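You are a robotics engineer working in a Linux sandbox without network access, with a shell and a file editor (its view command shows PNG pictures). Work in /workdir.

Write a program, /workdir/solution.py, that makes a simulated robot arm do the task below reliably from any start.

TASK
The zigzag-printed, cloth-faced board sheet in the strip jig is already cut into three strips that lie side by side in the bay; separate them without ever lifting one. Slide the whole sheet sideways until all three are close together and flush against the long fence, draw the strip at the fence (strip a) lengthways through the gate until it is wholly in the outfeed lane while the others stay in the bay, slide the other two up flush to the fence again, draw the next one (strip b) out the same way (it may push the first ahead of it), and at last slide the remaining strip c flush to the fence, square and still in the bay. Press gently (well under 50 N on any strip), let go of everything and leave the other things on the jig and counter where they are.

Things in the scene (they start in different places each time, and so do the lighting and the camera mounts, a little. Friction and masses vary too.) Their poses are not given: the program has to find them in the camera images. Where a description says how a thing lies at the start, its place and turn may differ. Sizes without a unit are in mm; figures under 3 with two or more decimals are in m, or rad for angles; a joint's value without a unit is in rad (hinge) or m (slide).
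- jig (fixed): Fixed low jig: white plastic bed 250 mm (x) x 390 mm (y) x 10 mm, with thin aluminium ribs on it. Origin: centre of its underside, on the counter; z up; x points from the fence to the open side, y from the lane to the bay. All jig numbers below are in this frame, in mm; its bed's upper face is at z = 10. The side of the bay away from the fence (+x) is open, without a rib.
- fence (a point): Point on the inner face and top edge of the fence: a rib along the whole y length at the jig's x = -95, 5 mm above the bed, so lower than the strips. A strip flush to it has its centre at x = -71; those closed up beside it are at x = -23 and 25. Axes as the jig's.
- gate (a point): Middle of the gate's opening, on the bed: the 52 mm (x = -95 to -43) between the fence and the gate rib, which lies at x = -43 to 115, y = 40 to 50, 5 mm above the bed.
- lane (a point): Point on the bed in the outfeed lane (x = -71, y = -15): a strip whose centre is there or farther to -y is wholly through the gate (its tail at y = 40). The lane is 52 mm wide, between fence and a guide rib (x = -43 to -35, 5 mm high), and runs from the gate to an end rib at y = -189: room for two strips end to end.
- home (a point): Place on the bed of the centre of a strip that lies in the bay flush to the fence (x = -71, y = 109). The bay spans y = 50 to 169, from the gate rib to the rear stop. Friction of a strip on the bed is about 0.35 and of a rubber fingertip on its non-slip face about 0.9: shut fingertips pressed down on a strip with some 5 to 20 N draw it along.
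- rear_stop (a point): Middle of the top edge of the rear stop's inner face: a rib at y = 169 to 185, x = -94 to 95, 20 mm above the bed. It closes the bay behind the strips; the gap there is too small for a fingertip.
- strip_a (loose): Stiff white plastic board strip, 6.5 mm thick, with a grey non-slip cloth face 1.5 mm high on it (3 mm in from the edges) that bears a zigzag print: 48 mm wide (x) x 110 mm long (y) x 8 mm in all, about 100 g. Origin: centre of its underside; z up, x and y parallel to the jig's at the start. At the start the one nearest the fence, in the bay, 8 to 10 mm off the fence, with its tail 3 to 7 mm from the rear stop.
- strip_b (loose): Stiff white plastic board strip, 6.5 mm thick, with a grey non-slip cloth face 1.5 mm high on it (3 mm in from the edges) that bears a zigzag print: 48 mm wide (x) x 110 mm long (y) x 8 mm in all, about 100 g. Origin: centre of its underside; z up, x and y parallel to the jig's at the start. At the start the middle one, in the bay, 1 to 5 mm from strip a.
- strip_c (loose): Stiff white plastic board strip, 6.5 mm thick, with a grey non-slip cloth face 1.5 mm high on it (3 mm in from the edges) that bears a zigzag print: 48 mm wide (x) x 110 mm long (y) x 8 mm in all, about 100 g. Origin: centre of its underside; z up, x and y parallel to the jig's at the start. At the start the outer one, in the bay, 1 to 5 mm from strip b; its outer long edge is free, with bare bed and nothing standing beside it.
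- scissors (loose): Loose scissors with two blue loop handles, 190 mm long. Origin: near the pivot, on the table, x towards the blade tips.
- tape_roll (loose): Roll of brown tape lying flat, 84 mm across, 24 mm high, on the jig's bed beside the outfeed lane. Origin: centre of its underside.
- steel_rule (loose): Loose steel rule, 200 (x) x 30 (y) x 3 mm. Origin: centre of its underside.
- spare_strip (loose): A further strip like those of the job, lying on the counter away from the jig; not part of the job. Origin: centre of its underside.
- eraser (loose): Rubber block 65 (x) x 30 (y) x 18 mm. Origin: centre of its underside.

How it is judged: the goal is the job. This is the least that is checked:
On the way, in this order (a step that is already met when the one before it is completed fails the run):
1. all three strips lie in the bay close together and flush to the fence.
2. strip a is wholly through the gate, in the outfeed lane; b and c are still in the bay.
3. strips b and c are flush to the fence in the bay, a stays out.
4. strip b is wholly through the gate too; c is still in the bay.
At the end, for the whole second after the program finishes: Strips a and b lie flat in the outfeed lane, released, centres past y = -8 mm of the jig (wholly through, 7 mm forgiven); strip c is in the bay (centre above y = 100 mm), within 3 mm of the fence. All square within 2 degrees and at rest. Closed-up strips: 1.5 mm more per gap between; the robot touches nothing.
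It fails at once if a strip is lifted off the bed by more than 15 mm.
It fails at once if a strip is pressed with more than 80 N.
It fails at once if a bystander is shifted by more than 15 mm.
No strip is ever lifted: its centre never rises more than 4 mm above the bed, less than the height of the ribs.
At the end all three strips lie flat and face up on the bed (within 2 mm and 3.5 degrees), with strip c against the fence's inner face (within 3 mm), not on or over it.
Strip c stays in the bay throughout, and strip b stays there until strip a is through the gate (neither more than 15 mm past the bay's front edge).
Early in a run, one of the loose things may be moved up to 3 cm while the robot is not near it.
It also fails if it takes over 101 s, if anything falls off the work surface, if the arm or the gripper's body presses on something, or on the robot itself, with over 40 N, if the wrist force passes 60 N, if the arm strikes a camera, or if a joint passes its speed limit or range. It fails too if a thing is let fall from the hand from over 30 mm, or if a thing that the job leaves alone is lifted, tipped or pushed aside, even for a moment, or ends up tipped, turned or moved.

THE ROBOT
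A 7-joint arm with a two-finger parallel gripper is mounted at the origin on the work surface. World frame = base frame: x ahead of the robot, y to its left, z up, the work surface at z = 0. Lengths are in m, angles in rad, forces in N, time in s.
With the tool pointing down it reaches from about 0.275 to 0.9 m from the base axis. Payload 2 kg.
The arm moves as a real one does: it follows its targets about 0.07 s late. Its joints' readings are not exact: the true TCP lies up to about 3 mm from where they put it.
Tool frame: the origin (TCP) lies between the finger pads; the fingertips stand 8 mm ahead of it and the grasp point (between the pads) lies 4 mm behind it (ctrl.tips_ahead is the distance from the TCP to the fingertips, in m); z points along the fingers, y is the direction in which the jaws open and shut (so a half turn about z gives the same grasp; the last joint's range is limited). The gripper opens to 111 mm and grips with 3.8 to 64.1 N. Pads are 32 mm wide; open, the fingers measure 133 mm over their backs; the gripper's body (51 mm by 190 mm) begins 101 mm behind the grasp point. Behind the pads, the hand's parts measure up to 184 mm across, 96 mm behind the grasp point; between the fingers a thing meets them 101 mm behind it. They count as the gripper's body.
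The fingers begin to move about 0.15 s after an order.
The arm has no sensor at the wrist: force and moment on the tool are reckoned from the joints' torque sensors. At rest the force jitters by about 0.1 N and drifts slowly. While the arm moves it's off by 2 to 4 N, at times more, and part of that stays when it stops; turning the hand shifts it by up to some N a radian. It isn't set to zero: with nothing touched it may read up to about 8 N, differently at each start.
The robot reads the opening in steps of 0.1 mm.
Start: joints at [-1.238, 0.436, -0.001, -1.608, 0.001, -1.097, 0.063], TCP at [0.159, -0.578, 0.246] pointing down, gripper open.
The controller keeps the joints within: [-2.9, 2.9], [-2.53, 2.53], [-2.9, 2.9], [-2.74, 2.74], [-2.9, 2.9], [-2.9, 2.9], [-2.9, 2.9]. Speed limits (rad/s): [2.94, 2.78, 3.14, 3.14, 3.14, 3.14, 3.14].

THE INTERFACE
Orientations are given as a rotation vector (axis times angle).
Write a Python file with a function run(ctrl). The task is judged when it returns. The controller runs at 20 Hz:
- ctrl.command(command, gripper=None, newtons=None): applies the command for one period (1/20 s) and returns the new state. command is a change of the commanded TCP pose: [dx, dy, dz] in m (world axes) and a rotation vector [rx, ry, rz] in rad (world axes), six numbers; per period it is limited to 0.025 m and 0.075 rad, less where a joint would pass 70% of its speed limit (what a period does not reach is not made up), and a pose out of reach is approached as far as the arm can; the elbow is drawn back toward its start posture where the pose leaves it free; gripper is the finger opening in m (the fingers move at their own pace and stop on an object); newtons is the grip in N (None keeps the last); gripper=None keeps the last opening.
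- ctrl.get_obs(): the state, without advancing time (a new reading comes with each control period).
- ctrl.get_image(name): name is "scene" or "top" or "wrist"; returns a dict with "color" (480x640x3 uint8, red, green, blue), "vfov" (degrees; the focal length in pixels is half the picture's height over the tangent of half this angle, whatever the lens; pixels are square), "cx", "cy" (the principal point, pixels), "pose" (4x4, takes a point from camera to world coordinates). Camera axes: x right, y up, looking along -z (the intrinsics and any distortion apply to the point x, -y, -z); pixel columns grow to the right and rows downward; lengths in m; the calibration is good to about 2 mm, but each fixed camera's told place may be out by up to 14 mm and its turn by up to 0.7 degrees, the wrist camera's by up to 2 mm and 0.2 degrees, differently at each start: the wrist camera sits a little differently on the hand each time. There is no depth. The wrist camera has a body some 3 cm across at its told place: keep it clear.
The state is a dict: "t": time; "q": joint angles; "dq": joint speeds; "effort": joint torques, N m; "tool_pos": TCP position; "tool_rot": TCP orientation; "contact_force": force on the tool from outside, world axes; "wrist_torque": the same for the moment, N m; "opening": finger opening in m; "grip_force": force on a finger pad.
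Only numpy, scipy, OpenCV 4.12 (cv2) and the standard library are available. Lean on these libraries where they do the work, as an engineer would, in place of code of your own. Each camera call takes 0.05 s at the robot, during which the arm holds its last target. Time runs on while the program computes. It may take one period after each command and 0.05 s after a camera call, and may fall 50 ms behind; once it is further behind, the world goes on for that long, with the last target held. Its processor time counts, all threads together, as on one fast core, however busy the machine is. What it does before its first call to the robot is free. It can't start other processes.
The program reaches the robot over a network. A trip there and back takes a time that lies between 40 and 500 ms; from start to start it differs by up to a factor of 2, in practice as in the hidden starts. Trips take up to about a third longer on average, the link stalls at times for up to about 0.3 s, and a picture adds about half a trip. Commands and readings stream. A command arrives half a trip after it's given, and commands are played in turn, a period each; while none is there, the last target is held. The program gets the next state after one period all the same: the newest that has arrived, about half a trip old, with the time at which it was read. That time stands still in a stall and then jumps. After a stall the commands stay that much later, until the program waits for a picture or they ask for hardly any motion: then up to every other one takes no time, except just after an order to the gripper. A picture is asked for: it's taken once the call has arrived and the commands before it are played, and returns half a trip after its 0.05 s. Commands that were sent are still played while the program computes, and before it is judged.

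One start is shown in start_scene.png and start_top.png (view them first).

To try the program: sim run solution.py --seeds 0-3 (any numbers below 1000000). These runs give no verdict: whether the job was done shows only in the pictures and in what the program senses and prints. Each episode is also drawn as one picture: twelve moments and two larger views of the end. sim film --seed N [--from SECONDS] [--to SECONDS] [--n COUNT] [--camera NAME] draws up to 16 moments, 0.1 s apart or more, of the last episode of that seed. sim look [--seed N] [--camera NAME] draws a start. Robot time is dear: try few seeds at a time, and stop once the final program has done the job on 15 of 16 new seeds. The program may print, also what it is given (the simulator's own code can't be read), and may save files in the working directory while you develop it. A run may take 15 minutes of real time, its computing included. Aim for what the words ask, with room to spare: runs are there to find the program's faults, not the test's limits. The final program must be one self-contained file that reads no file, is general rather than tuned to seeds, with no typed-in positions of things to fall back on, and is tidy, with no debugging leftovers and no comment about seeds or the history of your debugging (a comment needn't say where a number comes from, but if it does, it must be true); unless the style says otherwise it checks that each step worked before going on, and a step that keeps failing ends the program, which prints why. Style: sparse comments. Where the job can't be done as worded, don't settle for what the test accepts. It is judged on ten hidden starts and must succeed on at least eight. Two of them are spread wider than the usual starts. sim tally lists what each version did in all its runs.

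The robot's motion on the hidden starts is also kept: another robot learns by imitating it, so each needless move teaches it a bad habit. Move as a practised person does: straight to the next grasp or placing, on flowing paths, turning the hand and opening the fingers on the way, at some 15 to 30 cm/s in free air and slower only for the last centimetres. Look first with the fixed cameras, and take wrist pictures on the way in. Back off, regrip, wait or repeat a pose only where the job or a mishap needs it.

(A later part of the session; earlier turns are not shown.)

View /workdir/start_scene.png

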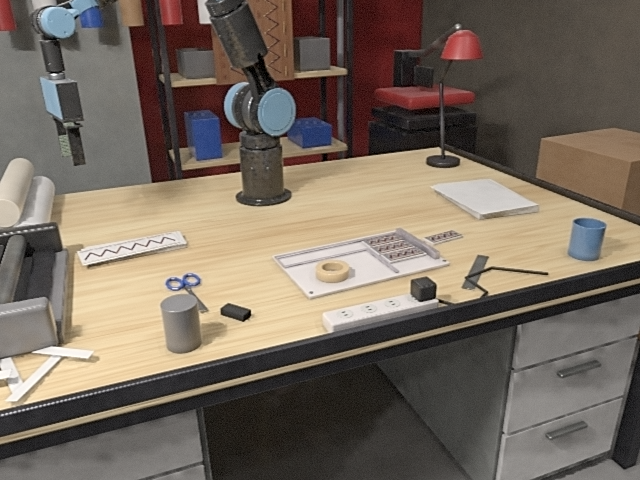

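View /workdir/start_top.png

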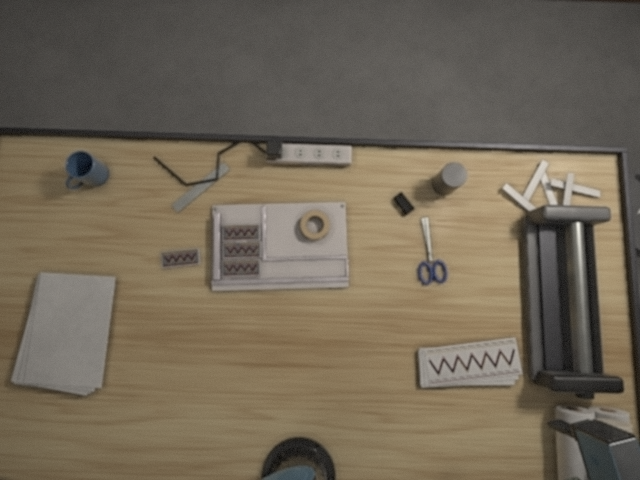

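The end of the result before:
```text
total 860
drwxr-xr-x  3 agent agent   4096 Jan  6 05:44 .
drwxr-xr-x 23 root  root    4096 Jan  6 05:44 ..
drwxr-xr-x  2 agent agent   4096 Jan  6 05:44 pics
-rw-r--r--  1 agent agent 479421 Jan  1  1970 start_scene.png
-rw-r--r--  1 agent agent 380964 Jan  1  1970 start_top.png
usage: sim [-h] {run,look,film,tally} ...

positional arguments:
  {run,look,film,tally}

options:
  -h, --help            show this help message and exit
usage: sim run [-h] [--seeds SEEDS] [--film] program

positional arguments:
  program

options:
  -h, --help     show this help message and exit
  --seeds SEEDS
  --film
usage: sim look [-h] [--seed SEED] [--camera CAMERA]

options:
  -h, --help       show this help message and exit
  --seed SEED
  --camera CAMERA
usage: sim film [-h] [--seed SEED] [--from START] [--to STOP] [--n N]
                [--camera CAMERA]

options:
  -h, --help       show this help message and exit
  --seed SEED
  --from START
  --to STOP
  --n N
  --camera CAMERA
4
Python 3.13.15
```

```bash
cd /workdir; for s in 0 1 2 3 4 5; do sim look --seed $s --camera top; done; sim look --seed 0 --camera wrist; ls pics; sim tally
```

```text
picture: /workdir/pics/look_1.png
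picture: /workdir/pics/look_2.png
picture: /workdir/pics/look_3.png
picture: /workdir/pics/look_4.png
picture: /workdir/pics/look_5.png
picture: /workdir/pics/look_6.png
picture: /workdir/pics/look_7.png
look_1.png
look_2.png
look_3.png
look_4.png
look_5.png
look_6.png
look_7.png
no runs yet
```

```bash
cd /workdir; python3 -c "
import cv2,numpy as np
I=[cv2.imread(f'pics/look_{i}.png') for i in range(1,8)]
print([i.shape for i in I])
cv2.imwrite('m.png',np.vstack([np.hstack(I[0:3]),np.hstack(I[3:6])]))"
```

View /workdir/m.png

View /workdir/pics/look_7.png

```text
[(480, 640, 3), (480, 640, 3), (480, 640, 3), (480, 640, 3), (480, 640, 3), (480, 640, 3), (480, 640, 3)]
```

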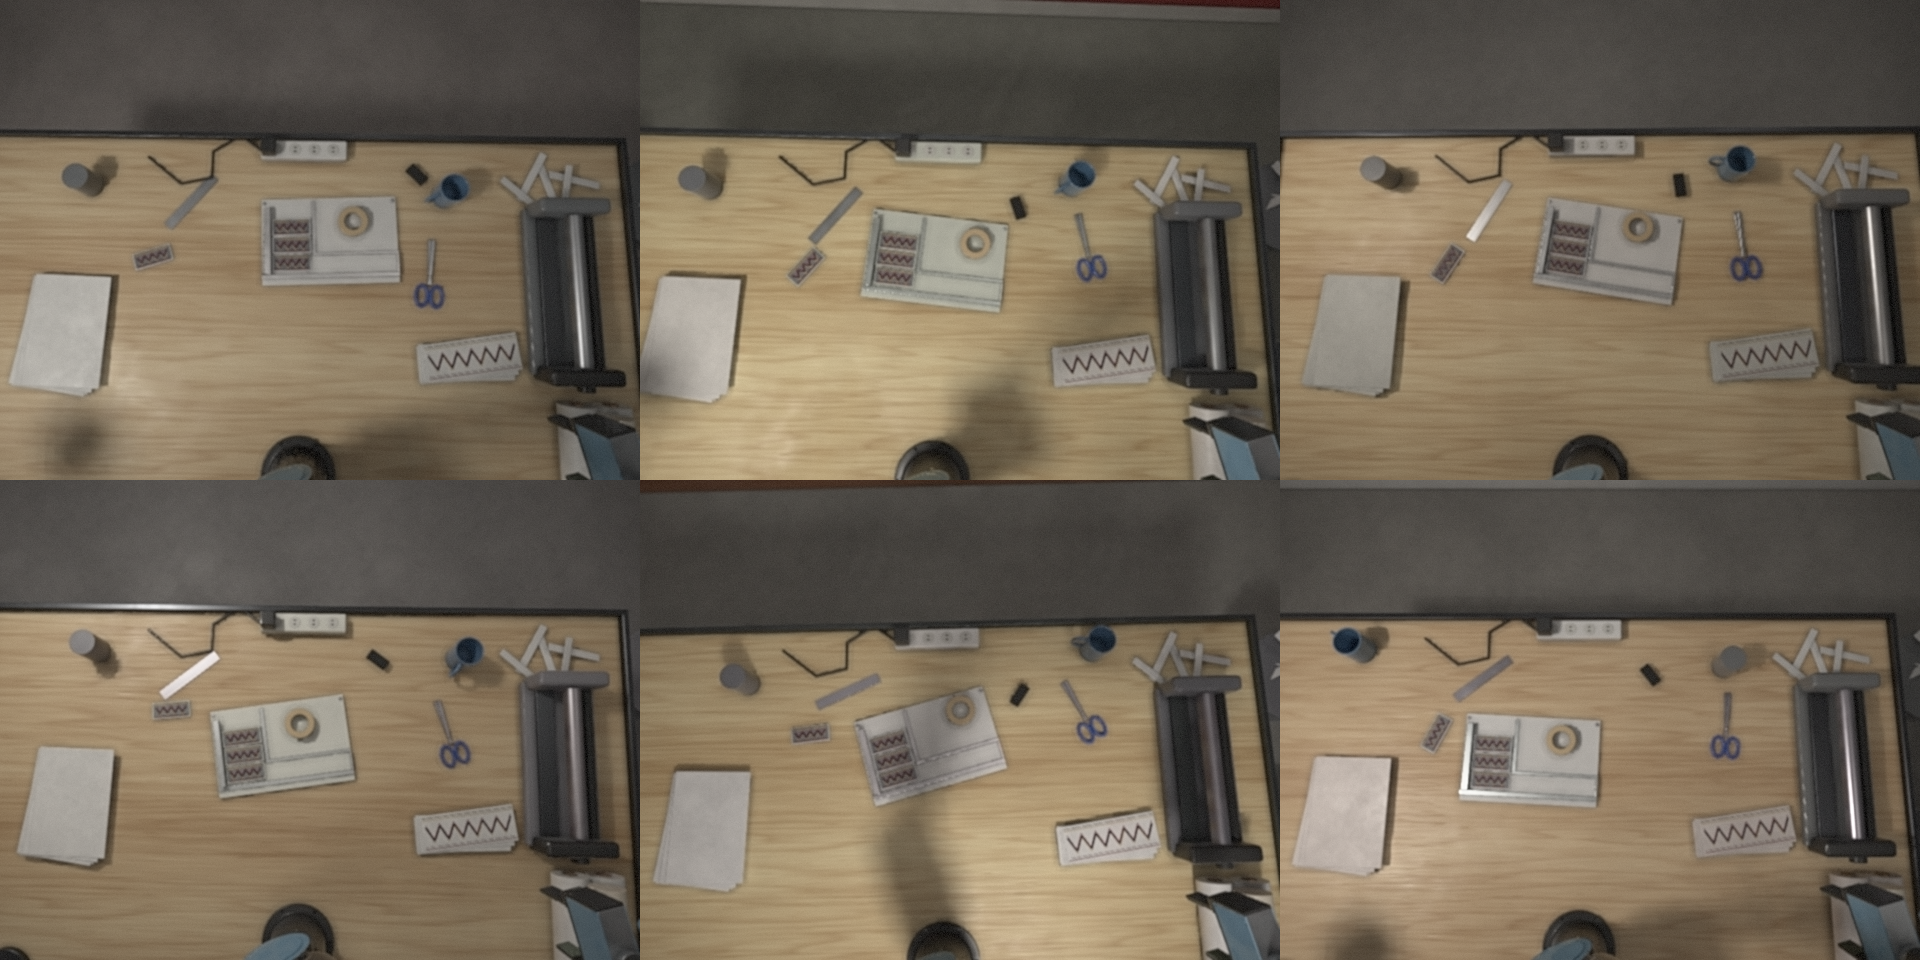

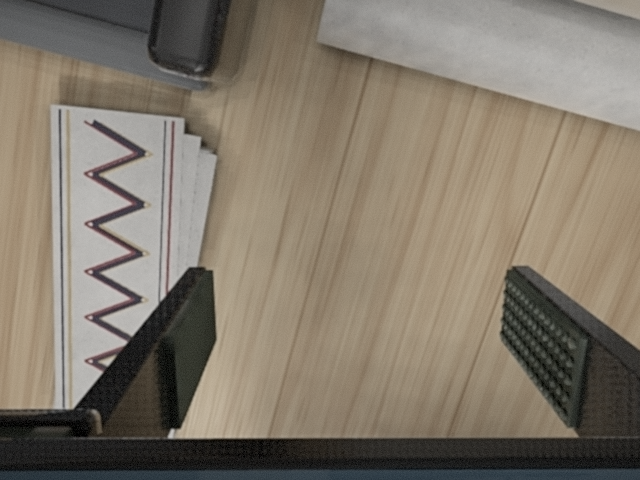

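```bash
cd /workdir; mkdir -p d; cat > probe.py <<'E'
import numpy as np, pickle, time, os
from scipy.spatial.transform import Rotation as R
def run(ctrl):
    np.set_printoptions(precision=4,suppress=True)
    o=ctrl.get_obs(); print(o, ctrl.tips_ahead)
    D={'obs':o}
    for n in ('top','scene','wrist'):
        im=ctrl.get_image(n); D[n]=im
        print(n,{k:v for k,v in im.items() if k!='color'},ctrl.get_obs()['t'])
    T=np.eye(4);T[:3,:3]=R.from_rotvec(o['tool_rot']).as_matrix();T[:3,3]=o['tool_pos']
    print(T,np.linalg.inv(T)@D['wrist']['pose'])
    k=len(os.listdir('/workdir/d'))
    pickle.dump(D,open(f'/workdir/d/p{k}_{np.random.randint(1e6)}.pkl','wb'))
E
sim run probe.py --seeds 0-5 | head -120; ls d
```

```text
seed 0: ran (1.93 s)
  peaks (forces smoothed over 0.04 s; joint_speed as a share of its limit): {'wrist_N': 0.02, 'joint_speed': 0.0}
  printed:
    {'t': 0.0, 'q': array([-1.2376,  0.4363, -0.0011, -1.609 ,  0.0007, -1.0971,  0.063 ]), 'dq': array([-0.0008, -0.0005, -0.0008,  0.    ,  0.0006,  0.001 ,  0.0002]), 'effort': array([ -1.884 , -47.7903,  -3.7974,  16.8536,  -1.5558,   0.7302,
             0.1477]), 'tool_pos': array([ 0.1593, -0.578 ,  0.2462]), 'tool_rot': array([-2.4986,  1.9033,  0.0009]), 'contact_force': array([ 2.187 ,  2.9639, -4.8855]), 'wrist_torque': array([ 0.5107, -0.1426,  0.1407]), 'grip_force': 0.0, 'opening': 0.11114199999999999} 0.008
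    top {'vfov': 59.90847722264549, 'cx': 312.0749208957522, 'cy': 240.94401728817917, 'pose': array([[ 0.0053,  0.9903, -0.1386,  0.4672],
           [-1.    ,  0.0052, -0.0013, -0.031 ],
           [-0.0006,  0.1386,  0.9903,  1.1978],
           [ 0.    ,  0.    ,  0.    ,  1.    ]])} 0.1583
    scene {'vfov': 47.052513728018994, 'cx': 315.8939866907495, 'cy': 244.6261172875525, 'pose': array([[ 0.3648, -0.3707,  0.8541,  1.8151],
           [ 0.931 ,  0.1352, -0.339 , -0.5085],
           [ 0.0102,  0.9188,  0.3945,  0.6118],
           [ 0.    ,  0.    ,  0.    ,  1.    ]])} 0.3667
    wrist {'vfov': 48.07286991591963, 'cx': 316.79829454202803, 'cy': 231.25305327745022, 'pose': array([[-0.9638,  0.2583,  0.0656,  0.1944],
           [-0.2665, -0.9336, -0.2396, -0.6492],
           [-0.0006, -0.2484,  0.9687,  0.4348],
           [ 0.    ,  0.    ,  0.    ,  1.    ]])} 0.5833
    [[ 0.2656 -0.9641 -0.0001  0.1593]
     [-0.9641 -0.2656  0.0008 -0.578 ]
     [-0.0008 -0.0001 -1.      0.2462]
     [ 0.      0.      0.      1.    ]] [[ 0.0009  0.9689  0.2476  0.0778]
     [ 1.     -0.001   0.0003 -0.0149]
     [ 0.0005  0.2476 -0.9689 -0.1887]
     [ 0.      0.      0.      1.    ]]
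seed 1: ran (2.02 s)
  peaks (forces smoothed over 0.04 s; joint_speed as a share of its limit): {'wrist_N': 0.02, 'joint_speed': 0.0}
  printed:
    {'t': 0.0, 'q': array([-1.2376,  0.4363, -0.0011, -1.609 ,  0.0007, -1.0971,  0.063 ]), 'dq': array([-0.0007, -0.0002,  0.001 ,  0.0009,  0.0007,  0.0003,  0.0005]), 'effort': array([  0.5112, -46.0314,  -2.0243,  13.2139,  -0.5511,  -0.4754,
             0.0234]), 'tool_pos': array([ 0.1593, -0.578 ,  0.2462]), 'tool_rot': array([-2.4986,  1.9033,  0.0009]), 'contact_force': array([ 0.099 , -3.7093, -1.2836]), 'wrist_torque': array([ 0.0154, -0.0136,  0.0218]), 'grip_force': 0.0, 'opening': 0.11114199999999999} 0.008
    top {'vfov': 59.90847722264549, 'cx': 312.0749208957522, 'cy': 240.94401728817917, 'pose': array([[ 0.0145,  0.9895, -0.1439,  0.4567],
           [-0.9997,  0.0174,  0.0186, -0.0073],
           [ 0.0209,  0.1435,  0.9894,  1.1734],
           [ 0.    ,  0.    ,  0.    ,  1.    ]])} 0.1833
    scene {'vfov': 47.052513728018994, 'cx': 315.8939866907495, 'cy': 244.6261172875525, 'pose': array([[ 0.3651, -0.386 ,  0.8472,  1.8027],
           [ 0.9309,  0.1654, -0.3258, -0.4854],
           [-0.0144,  0.9075,  0.4197,  0.6045],
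           [ 0.    ,  0.    ,  0.    ,  1.    ]])} 0.425
    wrist {'vfov': 48.07286991591963, 'cx': 316.79829454202803, 'cy': 231.25305327745022, 'pose': array([[-0.9638,  0.2583,  0.0656,  0.1944],
           [-0.2665, -0.9336, -0.2396, -0.6492],
           [-0.0006, -0.2484,  0.9687,  0.4348],
           [ 0.    ,  0.    ,  0.    ,  1.    ]])} 0.6583
    [[ 0.2656 -0.9641 -0.0001  0.1593]
     [-0.9641 -0.2656  0.0008 -0.578 ]
     [-0.0008 -0.0001 -1.      0.2462]
     [ 0.      0.      0.      1.    ]] [[ 0.0009  0.9689  0.2476  0.0778]
     [ 1.     -0.001   0.0003 -0.0149]
     [ 0.0005  0.2476 -0.9689 -0.1887]
     [ 0.      0.      0.      1.    ]]
seed 2: ran (2.01 s)
  peaks (forces smoothed over 0.04 s; joint_speed as a share of its limit): {'wrist_N': 0.02, 'joint_speed': 0.0}
  printed:
    {'t': 0.0, 'q': array([-1.2376,  0.4363, -0.0011, -1.609 ,  0.0007, -1.0971,  0.063 ]), 'dq': array([ 0.0007,  0.0002,  0.0006, -0.0007,  0.0006, -0.0002,  0.0002]), 'effort': array([  0.1571, -47.437 ,  -2.3789,  15.3202,  -1.1379,  -0.1145,
             0.0495]), 'tool_pos': array([ 0.1593, -0.578 ,  0.2462]), 'tool_rot': array([-2.4986,  1.9033,  0.0009]), 'contact_force': array([-0.1746, -0.6869, -4.4278]), 'wrist_torque': array([ 0.0811, -0.3374,  0.0476]), 'grip_force': 0.0, 'opening': 0.11114199999999999} 0.008
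    top {'vfov': 59.90847722264549, 'cx': 312.0749208957522, 'cy': 240.94401728817917, 'pose': array([[ 0.0011,  0.99  , -0.141 ,  0.4615],
           [-0.9995, -0.0035, -0.0326, -0.0398],
           [-0.0328,  0.1409,  0.9895,  1.1836],
           [ 0.    ,  0.    ,  0.    ,  1.    ]])} 0.175
    scene {'vfov': 47.052513728018994, 'cx': 315.8939866907495, 'cy': 244.6261172875525, 'pose': array([[ 0.3637, -0.3725,  0.8538,  1.7851],
           [ 0.9313,  0.1235, -0.3428, -0.4758],
           [ 0.0222,  0.9198,  0.3918,  0.5983],
           [ 0.    ,  0.    ,  0.    ,  1.    ]])} 0.4167
    wrist {'vfov': 48.07286991591963, 'cx': 316.79829454202803, 'cy': 231.25305327745022, 'pose': array([[-0.9638,  0.2583,  0.0656,  0.1944],
           [-0.2665, -0.9336, -0.2396, -0.6492],
           [-0.0006, -0.2484,  0.9687,  0.4348],
           [ 0.    ,  0.    ,  0.    ,  1.    ]])} 0.65
    [[ 0.2656 -0.9641 -0.0001  0.1593]
     [-0.9641 -0.2656  0.0008 -0.578 ]
     [-0.0008 -0.0001 -1.      0.2462]
     [ 0.      0.      0.      1.    ]] [[ 0.0009  0.9689  0.2476  0.0778]
     [ 1.     -0.001   0.0003 -0.0149]
     [ 0.0005  0.2476 -0.9689 -0.1887]
     [ 0.      0.      0.      1.    ]]
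seed 3: ran (2.0 s)
  peaks (forces smoothed over 0.04 s; joint_speed as a share of its limit): {'wrist_N': 0.02, 'joint_speed': 0.0}
  printed:
    {'t': 0.0, 'q': array([-1.2376,  0.4363, -0.0011, -1.609 ,  0.0007, -1.0971,  0.063 ]), 'dq': array([ 0.0002,  0.0004, -0.0002, -0.0005,  0.0001, -0.001 ,  0.0001]), 'effort': array([ -1.1259, -43.9019,  -2.9426,  13.3467,  -0.9287,  -0.0446,
             0.0744]), 'tool_pos': array([ 0.1593, -0.578 ,  0.2462]), 'tool_rot': array([-2.4986,  1.9033,  0.0009]), 'contact_force': array([1.6677, 0.5807, 1.303 ]), 'wrist_torque': array([-0.0188, -0.1114,  0.0654]), 'grip_force': 0.0, 'opening': 0.11114199999999999} 0.008
    top {'vfov': 59.90847722264549, 'cx': 312.0749208957522, 'cy': 240.94401728817917, 'pose': array([[ 0.0152,  0.995 , -0.0986,  0.4895],
           [-0.9999,  0.0151, -0.0017, -0.0428],
           [-0.0002,  0.0986,  0.9951,  1.2148],
           [ 0.    ,  0.    ,  0.    ,  1.    ]])} 0.175
    scene {'vfov': 47.052513728018994, 'cx': 315.8939866907495, 'cy': 244.6261172875525, 'pose': array([[ 0.3493, -0.3671,  0.8621,  1.8047],
           [ 0.937 ,  0.142 , -0.3192, -0.4742],
           [-0.0053,  0.9193,  0.3936,  0.5996],
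           [ 0.    ,  0.    ,  0.    ,  1.    ]])} 0.4083
    wrist {'vfov': 48.07286991591963, 'cx': 316.79829454202803, 'cy': 231.25305327745022, 'pose': array([[-0.9638,  0.2583,  0.0656,  0.1944],
           [-0.2665, -0.9336, -0.2396, -0.6492],
           [-0.0006, -0.2484,  0.9687,  0.4348],
           [ 0.    ,  0.    ,  0.    ,  1.    ]])} 0.6417
    [[ 0.2656 -0.9641 -0.0001  0.1593]
     [-0.9641 -0.2656  0.0008 -0.578 ]
     [-0.0008 -0.0001 -1.      0.2462]
     [ 0.      0.      0.      1.    ]] [[ 0.0009  0.9689  0.2476  0.0778]
     [ 1.     -0.001   0.0003 -0.0149]
     [ 0.0005  0.2476 -0.9689 -0.1887]
     [ 0.      0.      0.      1.    ]]
seed 4: ran (1.93 s)
  peaks (forces smoothed over 0.04 s; joint_speed as a share of its limit): {'wrist_N': 0.02, 'joint_speed': 0.0}
  printed:
    {'t': 0.0, 'q': array([-1.2376,  0.4363, -0.0011, -1.609 ,  0.0007, -1.0971,  0.063 ]), 'dq': array([-0.0002, -0.0006, -0.0005,  0.0002,  0.0005, -0.0006,  0.0001]), 'effort': array([  2.713 , -45.3729,   0.3855,  14.5967,   0.5404,   0.1499,
             0.217 ]), 'tool_pos': array([ 0.1593, -0.578 ,  0.2462]), 'tool_rot': array([-2.4986,  1.9033,  0.0009]), 'contact_force': array([-4.8166, -0.9372, -1.1498]), 'wrist_torque': array([-0.1765,  0.6744,  0.2279]), 'grip_force': 0.0, 'opening': 0.11114199999999999} 0.008
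    top {'vfov': 59.90847722264549, 'cx': 312.0749208957522, 'cy': 240.94401728817917, 'pose': array([[-0.0324,  0.9899, -0.1383,  0.475 ],
           [-0.9995, -0.0328, -0.0006, -0.0376],
           [-0.0051,  0.1382,  0.9904,  1.1937],
           [ 0.    ,  0.    ,  0.    ,  1.    ]])} 0.1583
    scene {'vfov': 47.052513728018994, 'cx': 315.8939866907495, 'cy': 244.6261172875525, 'pose': array([[ 0.3372, -0.3504,  0.8738,  1.8273],
           [ 0.9413,  0.1109, -0.3188, -0.486 ],
           [ 0.0148,  0.93  ,  0.3673,  0.6007],
           [ 0.    ,  0.    ,  0.    ,  1.    ]])} 0.375
    wrist {'vfov': 48.07286991591963, 'cx': 316.79829454202803, 'cy': 231.25305327745022, 'pose': array([[-0.9638,  0.2583,  0.0656,  0.1944],
           [-0.2665, -0.9336, -0.2396, -0.6492],
           [-0.0006, -0.2484,  0.9687,  0.4348],
           [ 0.    ,  0.    ,  0.    ,  1.    ]])} 0.5833
    [[ 0.2656 -0.9641 -0.0001  0.1593]
     [-0.9641 -0.2656  0.0008 -0.578 ]
     [-0.0008 -0.0001 -1.      0.2462]
     [ 0.      0.      0.      1.    ]] [[ 0.0009  0.9689  0.2476  0.0778]
     [ 1.     -0.001   0.0003 -0.0149]
     [ 0.0005  0.2476 -0.9689 -0.1887]
     [ 0.      0.      0.      1.    ]]
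p0_130414.pkl
p1_126826.pkl
p2_640913.pkl
p3_401025.pkl
p4_189561.pkl
p5_631339.pkl
```

```bash
cd /workdir; cat > t1.py <<'E'
import numpy as np,cv2,pickle,glob
def project(im,P):
    T=im['pose'];c=(P-T[:3,3])@T[:3,:3];f=240/np.tan(np.radians(im['vfov'])/2)
    return np.stack([im['cx']+f*c[...,0]/-c[...,2],im['cy']+f*c[...,1]/c[...,2]],-1)
out=[]
for fn in sorted(glob.glob('d/p*.pkl')):
    im=pickle.load(open(fn,'rb'))['top']
    X,Y=np.meshgrid(np.arange(.25,.95,.002),np.arange(-.5,.5,.002))
    uv=project(im,np.dstack([X,Y,0*X+.01])).astype('f')
    r=cv2.remap(im['color'],uv,None,cv2.INTER_CUBIC).astype('f')
    ch=(r[...,0]-r[...,2])/(r.sum(2)+1)
    out.append(np.vstack([r[...,::-1].clip(0,255),np.dstack([(ch*1000+50).clip(0,255)]*3)]))
cv2.imwrite('m.png',np.hstack(out))
E
python3 t1.py
```

View /workdir/m.png

```text
[ WARN:0@0.235] global loadsave.cpp:1063 imwrite_ Unsupported depth image for selected encoder is fallbacked to CV_8U.
```

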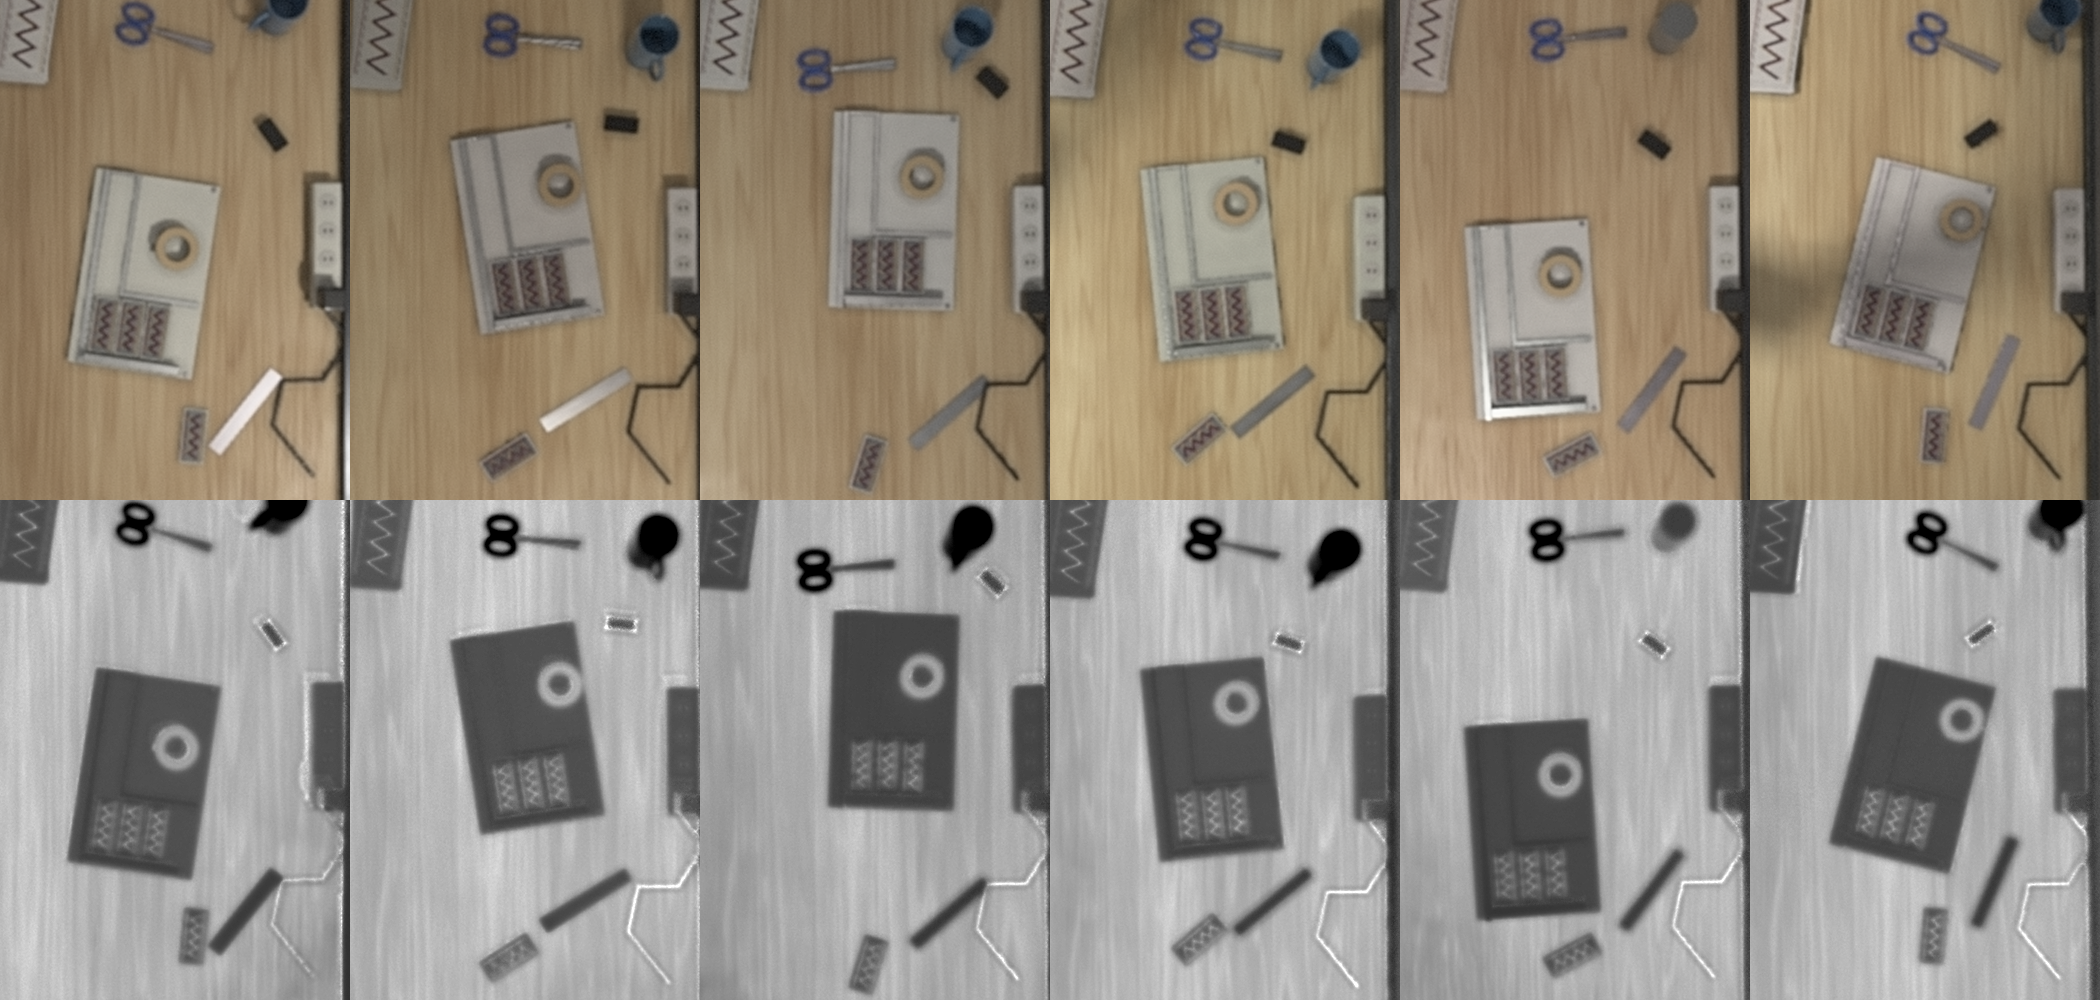

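```bash
cd /workdir; cat > common.py <<'E'
import numpy as np, cv2
from scipy.spatial.transform import Rotation as R
def project(im,P):
    T=im['pose'];c=(P-T[:3,3])@T[:3,:3];f=240/np.tan(np.radians(im['vfov'])/2)
    return np.stack([im['cx']+f*c[...,0]/-c[...,2],im['cy']+f*c[...,1]/c[...,2]],-1)
def rot2(a): return np.array([[np.cos(a),-np.sin(a)],[np.sin(a),np.cos(a)]])
def find_jig(im):
    s=.005
    xs,ys=np.arange(.1,1.05,s),np.arange(-.65,.65,s)
    X,Y=np.meshgrid(xs,ys)
    uv=project(im,np.dstack([X,Y,0*X+.01])).astype('f')
    r=cv2.remap(cv2.GaussianBlur(im['color'],(0,0),.8),uv,None,cv2.INTER_LINEAR,borderMode=cv2.BORDER_REPLICATE).astype('f')
    ch=(r[...,0]-r[...,2])/(r.sum(2)+30)
    g=np.arange(-52,53)*s
    G=np.dstack(np.meshgrid(g,g))
    best=[]
    for a in np.radians(np.arange(-90,90,3)):
        p=G@rot2(a)
        d=np.maximum(abs(p[...,0])-.125,abs(p[...,1])-.195)
        inn=((d<0)&(d>-.03)).astype('f');out=((d>0)&(d<.02)).astype('f')
        sc=cv2.filter2D(ch,-1,out/out.sum()-inn/inn.sum())
        _,v,_,l=cv2.minMaxLoc(sc)
        best.append((v,xs[l[0]],ys[l[1]],a))
    return max(best)
E
cat > t2.py <<'E'
from common import *
import pickle,glob,time
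for fn in sorted(glob.glob('d/p*.pkl')):
    t=time.time();print(find_jig(pickle.load(open(fn,'rb'))['top']),time.time()-t)
E
python3 t2.py
cat common.py > probe2.py; cat >> probe2.py <<'E'
import pickle
def run(ctrl):
    np.set_printoptions(precision=4,suppress=True,linewidth=200)
    o=ctrl.get_obs()
    D={'top':ctrl.get_image('top'),'w':[],'log':[]}
    _,x,y,a=find_jig(D['top']); D['jig']=(x,y,a)
    S={'p':o['tool_pos'].copy(),'R':R.from_rotvec(o['tool_rot'])}
    Rg=R.from_euler('z',a-np.pi/2)*R.from_euler('x',np.pi)
    def W(px,py,pz): return np.r_[rot2(a)@[px,py]+[x,y],pz]
    def step(p,Rn=None,g=None):
        Rn=Rn if Rn is not None else S['R']
        o=ctrl.command(np.r_[p-S['p'],(Rn*S['R'].inv()).as_rotvec()],gripper=g)
        S['p']=p;S['R']=Rn
        D['log'].append(np.r_[o['t'],p,o['tool_pos'],o['contact_force']]);return o
    def move(p,T,g=None):
        p0,R0=S['p'],S['R'];rv=(Rg*R0.inv()).as_rotvec();n=int(T*20)
        for i in range(1,n+1):
            u=i/n;u=u*u*(3-2*u)
            step(p0+(p-p0)*u,R.from_rotvec(rv*u)*R0,g)
    def hold(n):
        for i in range(n):o=step(S['p'])
        return o
    def pic():
        im=ctrl.get_image('wrist');D['w'].append((im,ctrl.get_obs()))
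    move(W(.04,.109,.16),3.5,0.);pic();hold(6);pic()
    move(W(.04,.109,.09),.8);hold(4);pic()
    move(W(.04,.109,.036),.8);hold(4);pic()
    f0=hold(4)['contact_force']
    for i in range(100):
        o=step(S['p']-[0,0,.0002])
        if o['contact_force'][2]-f0[2]>10:break
    hold(10);pic()
    for l in D['log'][-45:]:print(l)
    move(S['p']+[0,0,.02],.5)
    pickle.dump(D,open(f'/workdir/d/q{np.random.randint(1e6)}.pkl','wb'))
E
sim run probe2.py --seeds 0
```

```text
(0.07586298137903214, np.float64(0.5350000000000004), np.float64(0.045000000000000595), np.float64(0.15707963267948966)) 0.2723867893218994
(0.07736558467149734, np.float64(0.6050000000000004), np.float64(-0.044999999999999485), np.float64(-0.15707963267948966)) 0.2739083766937256
(0.08389563858509064, np.float64(0.6350000000000005), np.float64(-0.07999999999999952), np.float64(0.0)) 0.23270630836486816
(0.08048810809850693, np.float64(0.5750000000000004), np.float64(0.015000000000000568), np.float64(-0.10471975511965978)) 0.29522204399108887
(0.08257591724395752, np.float64(0.5150000000000003), np.float64(0.14000000000000068), np.float64(0.0)) 0.3021554946899414
(0.07957535982131958, np.float64(0.5750000000000004), np.float64(0.030000000000000582), np.float64(0.2617993877991494)) 0.30767083168029785
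seed 0: ran (12.73 s, 0.09 s of it while the program computed)
  peaks (forces smoothed over 0.04 s; joint_speed as a share of its limit): {'wrist_N': 15.9, 'joint_speed': 0.27}
  printed:
    [ 8.4083  0.675   0.029   0.0308  0.6751  0.0286  0.0318  4.069   3.3002 -4.7448]
    [ 8.4583  0.675   0.029   0.0306  0.6751  0.0286  0.0316  4.2234  3.3625 -4.6753]
    [ 8.5083  0.675   0.029   0.0304  0.6751  0.0286  0.0314  4.3027  3.4426 -4.7912]
    [ 8.5583  0.675   0.029   0.0302  0.6751  0.0286  0.0312  4.2788  3.4845 -4.5683]
    [ 8.6083  0.675   0.029   0.03    0.6751  0.0286  0.031   4.1908  3.2246 -4.7658]
    [ 8.6583  0.675   0.029   0.0298  0.6751  0.0286  0.0308  4.086   3.2229 -4.8293]
    [ 8.7083  0.675   0.029   0.0296  0.6751  0.0286  0.0306  4.1702  3.2059 -4.6976]
    [ 8.7583  0.675   0.029   0.0294  0.6751  0.0286  0.0304  4.2908  3.3574 -4.7726]
    [ 8.8083  0.675   0.029   0.0292  0.6751  0.0286  0.0302  4.2051  3.2406 -4.7514]
    [ 8.8583  0.675   0.029   0.029   0.6751  0.0286  0.03    4.2155  3.2982 -4.7182]
    [ 8.9083  0.675   0.029   0.0288  0.6751  0.0286  0.0298  4.1819  3.2461 -4.6862]
    [ 8.9583  0.675   0.029   0.0286  0.6751  0.0286  0.0296  4.1372  3.1699 -4.654 ]
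    [ 9.0083  0.675   0.029   0.0284  0.6751  0.0286  0.0294  3.9556  3.1153 -4.6397]
    [ 9.0583  0.675   0.029   0.0282  0.6751  0.0286  0.0292  3.7961  3.0814 -4.7015]
    [ 9.1083  0.675   0.029   0.028   0.6751  0.0286  0.029   3.7856  2.898  -4.7536]
    [ 9.1583  0.675   0.029   0.0278  0.6751  0.0286  0.0288  3.9304  3.0815 -4.6694]
    [ 9.2083  0.675   0.029   0.0276  0.6751  0.0286  0.0286  3.7861  2.8738 -4.5882]
    [ 9.2583  0.675   0.029   0.0274  0.6751  0.0286  0.0284  3.7221  2.9353 -4.4115]
    [ 9.3083  0.675   0.029   0.0272  0.6751  0.0286  0.0282  3.8475  2.8308 -4.3817]
    [ 9.3583  0.675   0.029   0.027   0.6751  0.0286  0.028   4.0351  3.1555 -4.5136]
    [ 9.4083  0.675   0.029   0.0268  0.6751  0.0286  0.0278  3.8506  3.0493 -4.5401]
    [ 9.4583  0.675   0.029   0.0266  0.6751  0.0286  0.0276  3.8572  2.9452 -4.5032]
    [ 9.5083  0.675   0.029   0.0264  0.6751  0.0286  0.0274  4.0569  2.9329 -4.7785]
    [ 9.5583  0.675   0.029   0.0262  0.6751  0.0286  0.0272  3.9977  2.9221 -4.6501]
    [ 9.6083  0.675   0.029   0.026   0.6751  0.0286  0.027   3.9028  2.7281 -4.5937]
    [ 9.6583  0.675   0.029   0.0258  0.6751  0.0286  0.0268  3.8219  2.5374 -4.5828]
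    [ 9.7083  0.675   0.029   0.0256  0.6751  0.0286  0.0266  3.8364  2.5423 -4.6869]
    [ 9.7583  0.675   0.029   0.0254  0.6751  0.0286  0.0264  3.8522  2.3813 -4.5935]
    [ 9.8083  0.675   0.029   0.0252  0.6751  0.0286  0.0262  3.8658  2.3066 -4.4573]
    [ 9.8583  0.675   0.029   0.025   0.6751  0.0286  0.026   3.677   2.4852 -3.863 ]
    [9.9083 0.675  0.029  0.0248 0.6751 0.0286 0.0259 2.8056 2.7371 0.5951]
    [9.9583 0.675  0.029  0.0246 0.6751 0.0286 0.0259 2.2648 2.6871 1.4852]
    [10.0083  0.675   0.029   0.0244  0.6751  0.0286  0.0259  2.0807  2.8512  2.84  ]
    [10.0583  0.675   0.029   0.0242  0.6751  0.0286  0.0259  1.6917  3.126   4.4767]
    [10.1083  0.675   0.029   0.024   0.6751  0.0286  0.0259  0.8393  3.2643  6.425 ]
    [10.1583  0.675   0.029   0.024   0.6751  0.0286  0.0258  0.5074  3.397   8.091 ]
    [10.2083  0.675   0.029   0.024   0.6751  0.0286  0.0258 -0.027   3.4604  9.5698]
    [10.2583  0.675   0.029   0.024   0.6751  0.0286  0.0258 -0.6126  3.5668 11.1741]
    [10.3083  0.675   0.029   0.024   0.6751  0.0286  0.0258 -0.685   3.3956 10.9345]
    [10.3583  0.675   0.029   0.024   0.6751  0.0286  0.0258 -0.375   3.3478 10.4471]
    [10.4083  0.675   0.029   0.024   0.6751  0.0286  0.0258 -0.2729  3.3875  9.8548]
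    [10.4583  0.675   0.029   0.024   0.6751  0.0286  0.0258 -0.0263  3.3346  9.433 ]
    [10.5083  0.675   0.029   0.024   0.6751  0.0286  0.0258  0.1247  3.4309  9.0924]
    [10.5583  0.675   0.029   0.024   0.6751  0.0286  0.0258 -0.3016  3.4907 10.0972]
    [10.6083  0.675   0.029   0.024   0.6751  0.0286  0.0258 -0.4904  3.4345 10.3789]
seed 0 drawn, picture: /workdir/pics/film_7_0.png
1 run
```

```bash
cd /workdir; python3 -c "
import cv2,numpy as np,pickle,glob
D=pickle.load(open(glob.glob('d/q*')[0],'rb'))
I=[w[0]['color'][...,::-1] for w in D['w']]
for w in D['w']:print(w[0]['pose'][:3,3],w[1]['tool_pos'],w[1]['opening'],w[1]['t'])
np.set_printoptions(precision=4,suppress=True,linewidth=200)
print(np.array(D['log'])[:125:3])
cv2.imwrite('m.png',cv2.resize(np.vstack([np.hstack(I[1:3]),np.hstack(I[3:5])]),None,fx=1.5,fy=1.5,interpolation=cv2.INTER_CUBIC))"
```

View /workdir/m.png

View /workdir/pics/film_7_0.png

```text
[ 0.68966692 -0.04893238  0.34877949] [0.67506977 0.02919413 0.16011957] 0.000488 3.9667
[ 0.68983035 -0.04996372  0.34952124] [0.6751917  0.02816841 0.16095721] 0.000488 4.4833
[ 0.6896702  -0.04915601  0.27801831] [0.67439848 0.02846838 0.08969771] 0.000488 5.6917
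[ 0.6897082  -0.04915449  0.22411665] [0.67445242 0.02848909 0.0356419 ] 0.000488 6.9083
[ 0.69014883 -0.04907587  0.21458992] [0.67514753 0.02856122 0.02582057] 0.000488 10.825
[[ 0.3     0.1596 -0.5776  0.2461  0.1593 -0.578   0.2462  2.1268  2.9643 -4.9421]
 [ 0.45    0.1642 -0.5723  0.2454  0.1593 -0.578   0.2462  2.0063  2.53   -4.7819]
 [ 0.6     0.1738 -0.561   0.2438  0.1626 -0.5742  0.2455  1.5866  2.0687 -5.4895]
 [ 0.75    0.1879 -0.5444  0.2414  0.1717 -0.5633  0.2441  1.7363  2.8843 -5.4933]
 [ 0.9     0.2061 -0.523   0.2384  0.1859 -0.5471  0.2421  1.7649  2.7737 -5.1296]
 [ 1.05    0.2278 -0.4974  0.2347  0.2038 -0.5261  0.2393  1.9206  2.7144 -5.3963]
 [ 1.2     0.2527 -0.4681  0.2306  0.2251 -0.501   0.2358  2.298   3.2016 -5.5476]
 [ 1.35    0.2801 -0.4358  0.226   0.2492 -0.4722  0.2319  1.4445  2.0005 -4.9197]
 [ 1.5     0.3097 -0.401   0.221   0.2758 -0.4403  0.2275  1.963   3.4168 -5.5499]
 [ 1.65    0.3408 -0.3643  0.2158  0.3052 -0.4058  0.2227  3.5382  3.3659 -6.0051]
 [ 1.8     0.3731 -0.3263  0.2104  0.3362 -0.3692  0.2176  2.5214  2.3204 -5.7039]
 [ 1.95    0.4061 -0.2875  0.2049  0.3684 -0.3313  0.2124  3.0738  3.5616 -6.212 ]
 [ 2.1     0.4392 -0.2485  0.1994  0.4015 -0.2926  0.208   1.7126  2.6647 -6.1147]
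 [ 2.25    0.472  -0.2099  0.1939  0.4337 -0.253   0.202   1.5759  2.8225 -5.2281]
 [ 2.4     0.504  -0.1723  0.1886  0.4666 -0.2142  0.1964  2.3178  2.9505 -6.4084]
 [ 2.55    0.5347 -0.1361  0.1834  0.4991 -0.1765  0.1911  3.1656  2.4152 -5.3668]
 [ 2.7     0.5636 -0.1021  0.1786  0.5301 -0.1401  0.1859  2.6301  2.4619 -6.2084]
 [ 2.85    0.5902 -0.0708  0.1742  0.5592 -0.1056  0.1809  2.8681  1.7216 -5.3678]
 [ 3.      0.6141 -0.0427  0.1702  0.5862 -0.0738  0.1763  3.5468  2.7053 -5.7898]
 [ 3.15    0.6347 -0.0184  0.1667  0.6104 -0.0451  0.1722  3.6011  1.7708 -6.2215]
 [ 3.3     0.6516  0.0015  0.1639  0.6315 -0.0202  0.1686  3.0466  2.7061 -5.5219]
 [ 3.45    0.6643  0.0164  0.1618  0.6489  0.0003  0.1656  2.3975  2.6614 -4.9159]
 [ 3.6     0.6722  0.0258  0.1605  0.6627  0.0154  0.1628  2.7887  2.9081 -5.9629]
 [ 3.75    0.675   0.029   0.16    0.6714  0.0249  0.1607  3.2467  2.926  -6.6315]
 [ 4.1167  0.675   0.029   0.16    0.675   0.0286  0.1602  3.0892  2.5784 -5.661 ]
 [ 4.2667  0.675   0.029   0.16    0.6748  0.0277  0.1603  3.4849  2.6261 -5.6874]
 [ 4.6333  0.675   0.029   0.1535  0.6752  0.0284  0.1608  3.2903  2.5843 -5.6933]
 [ 4.7833  0.675   0.029   0.1379  0.6762  0.0285  0.1571  3.3516  2.3891 -4.7191]
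 [ 4.9333  0.675   0.029   0.1185  0.6756  0.0285  0.1413  3.6586  3.2923 -5.3473]
 [ 5.0833  0.675   0.029   0.1009  0.6747  0.0286  0.1204  3.5951  2.4971 -4.9839]
 [ 5.2333  0.675   0.029   0.0908  0.6745  0.0286  0.1019  3.3224  2.1079 -4.5428]
 [ 5.3833  0.675   0.029   0.09    0.6744  0.0286  0.0905  3.591   3.0634 -5.2954]
 [ 5.7417  0.675   0.029   0.0894  0.6746  0.0285  0.0899  3.7613  2.3522 -5.0063]
 [ 5.8917  0.675   0.029   0.0816  0.675   0.0286  0.0902  3.3714  2.4095 -5.3161]
 [ 6.0417  0.675   0.029   0.068   0.6772  0.0286  0.0864  3.6527  2.6441 -4.273 ]
 [ 6.1917  0.675   0.029   0.0531  0.6758  0.0286  0.0713  4.1739  2.4696 -5.1277]
 [ 6.3417  0.675   0.029   0.041   0.6747  0.0286  0.0544  4.2787  3.3267 -5.4825]
 [ 6.4917  0.675   0.029   0.036   0.6746  0.0286  0.0415  3.7447  2.8294 -4.8617]
 [ 6.6417  0.675   0.029   0.036   0.6745  0.0285  0.0354  3.5345  2.9161 -4.9996]
 [ 7.0083  0.675   0.029   0.036   0.6746  0.0285  0.0359  3.3588  3.1555 -4.8626]
 [ 7.1583  0.675   0.029   0.0358  0.6748  0.0286  0.0362  3.289   3.3227 -4.8052]
 [ 7.3083  0.675   0.029   0.0352  0.6751  0.0285  0.0364  3.5566  3.2665 -5.1721]]
```

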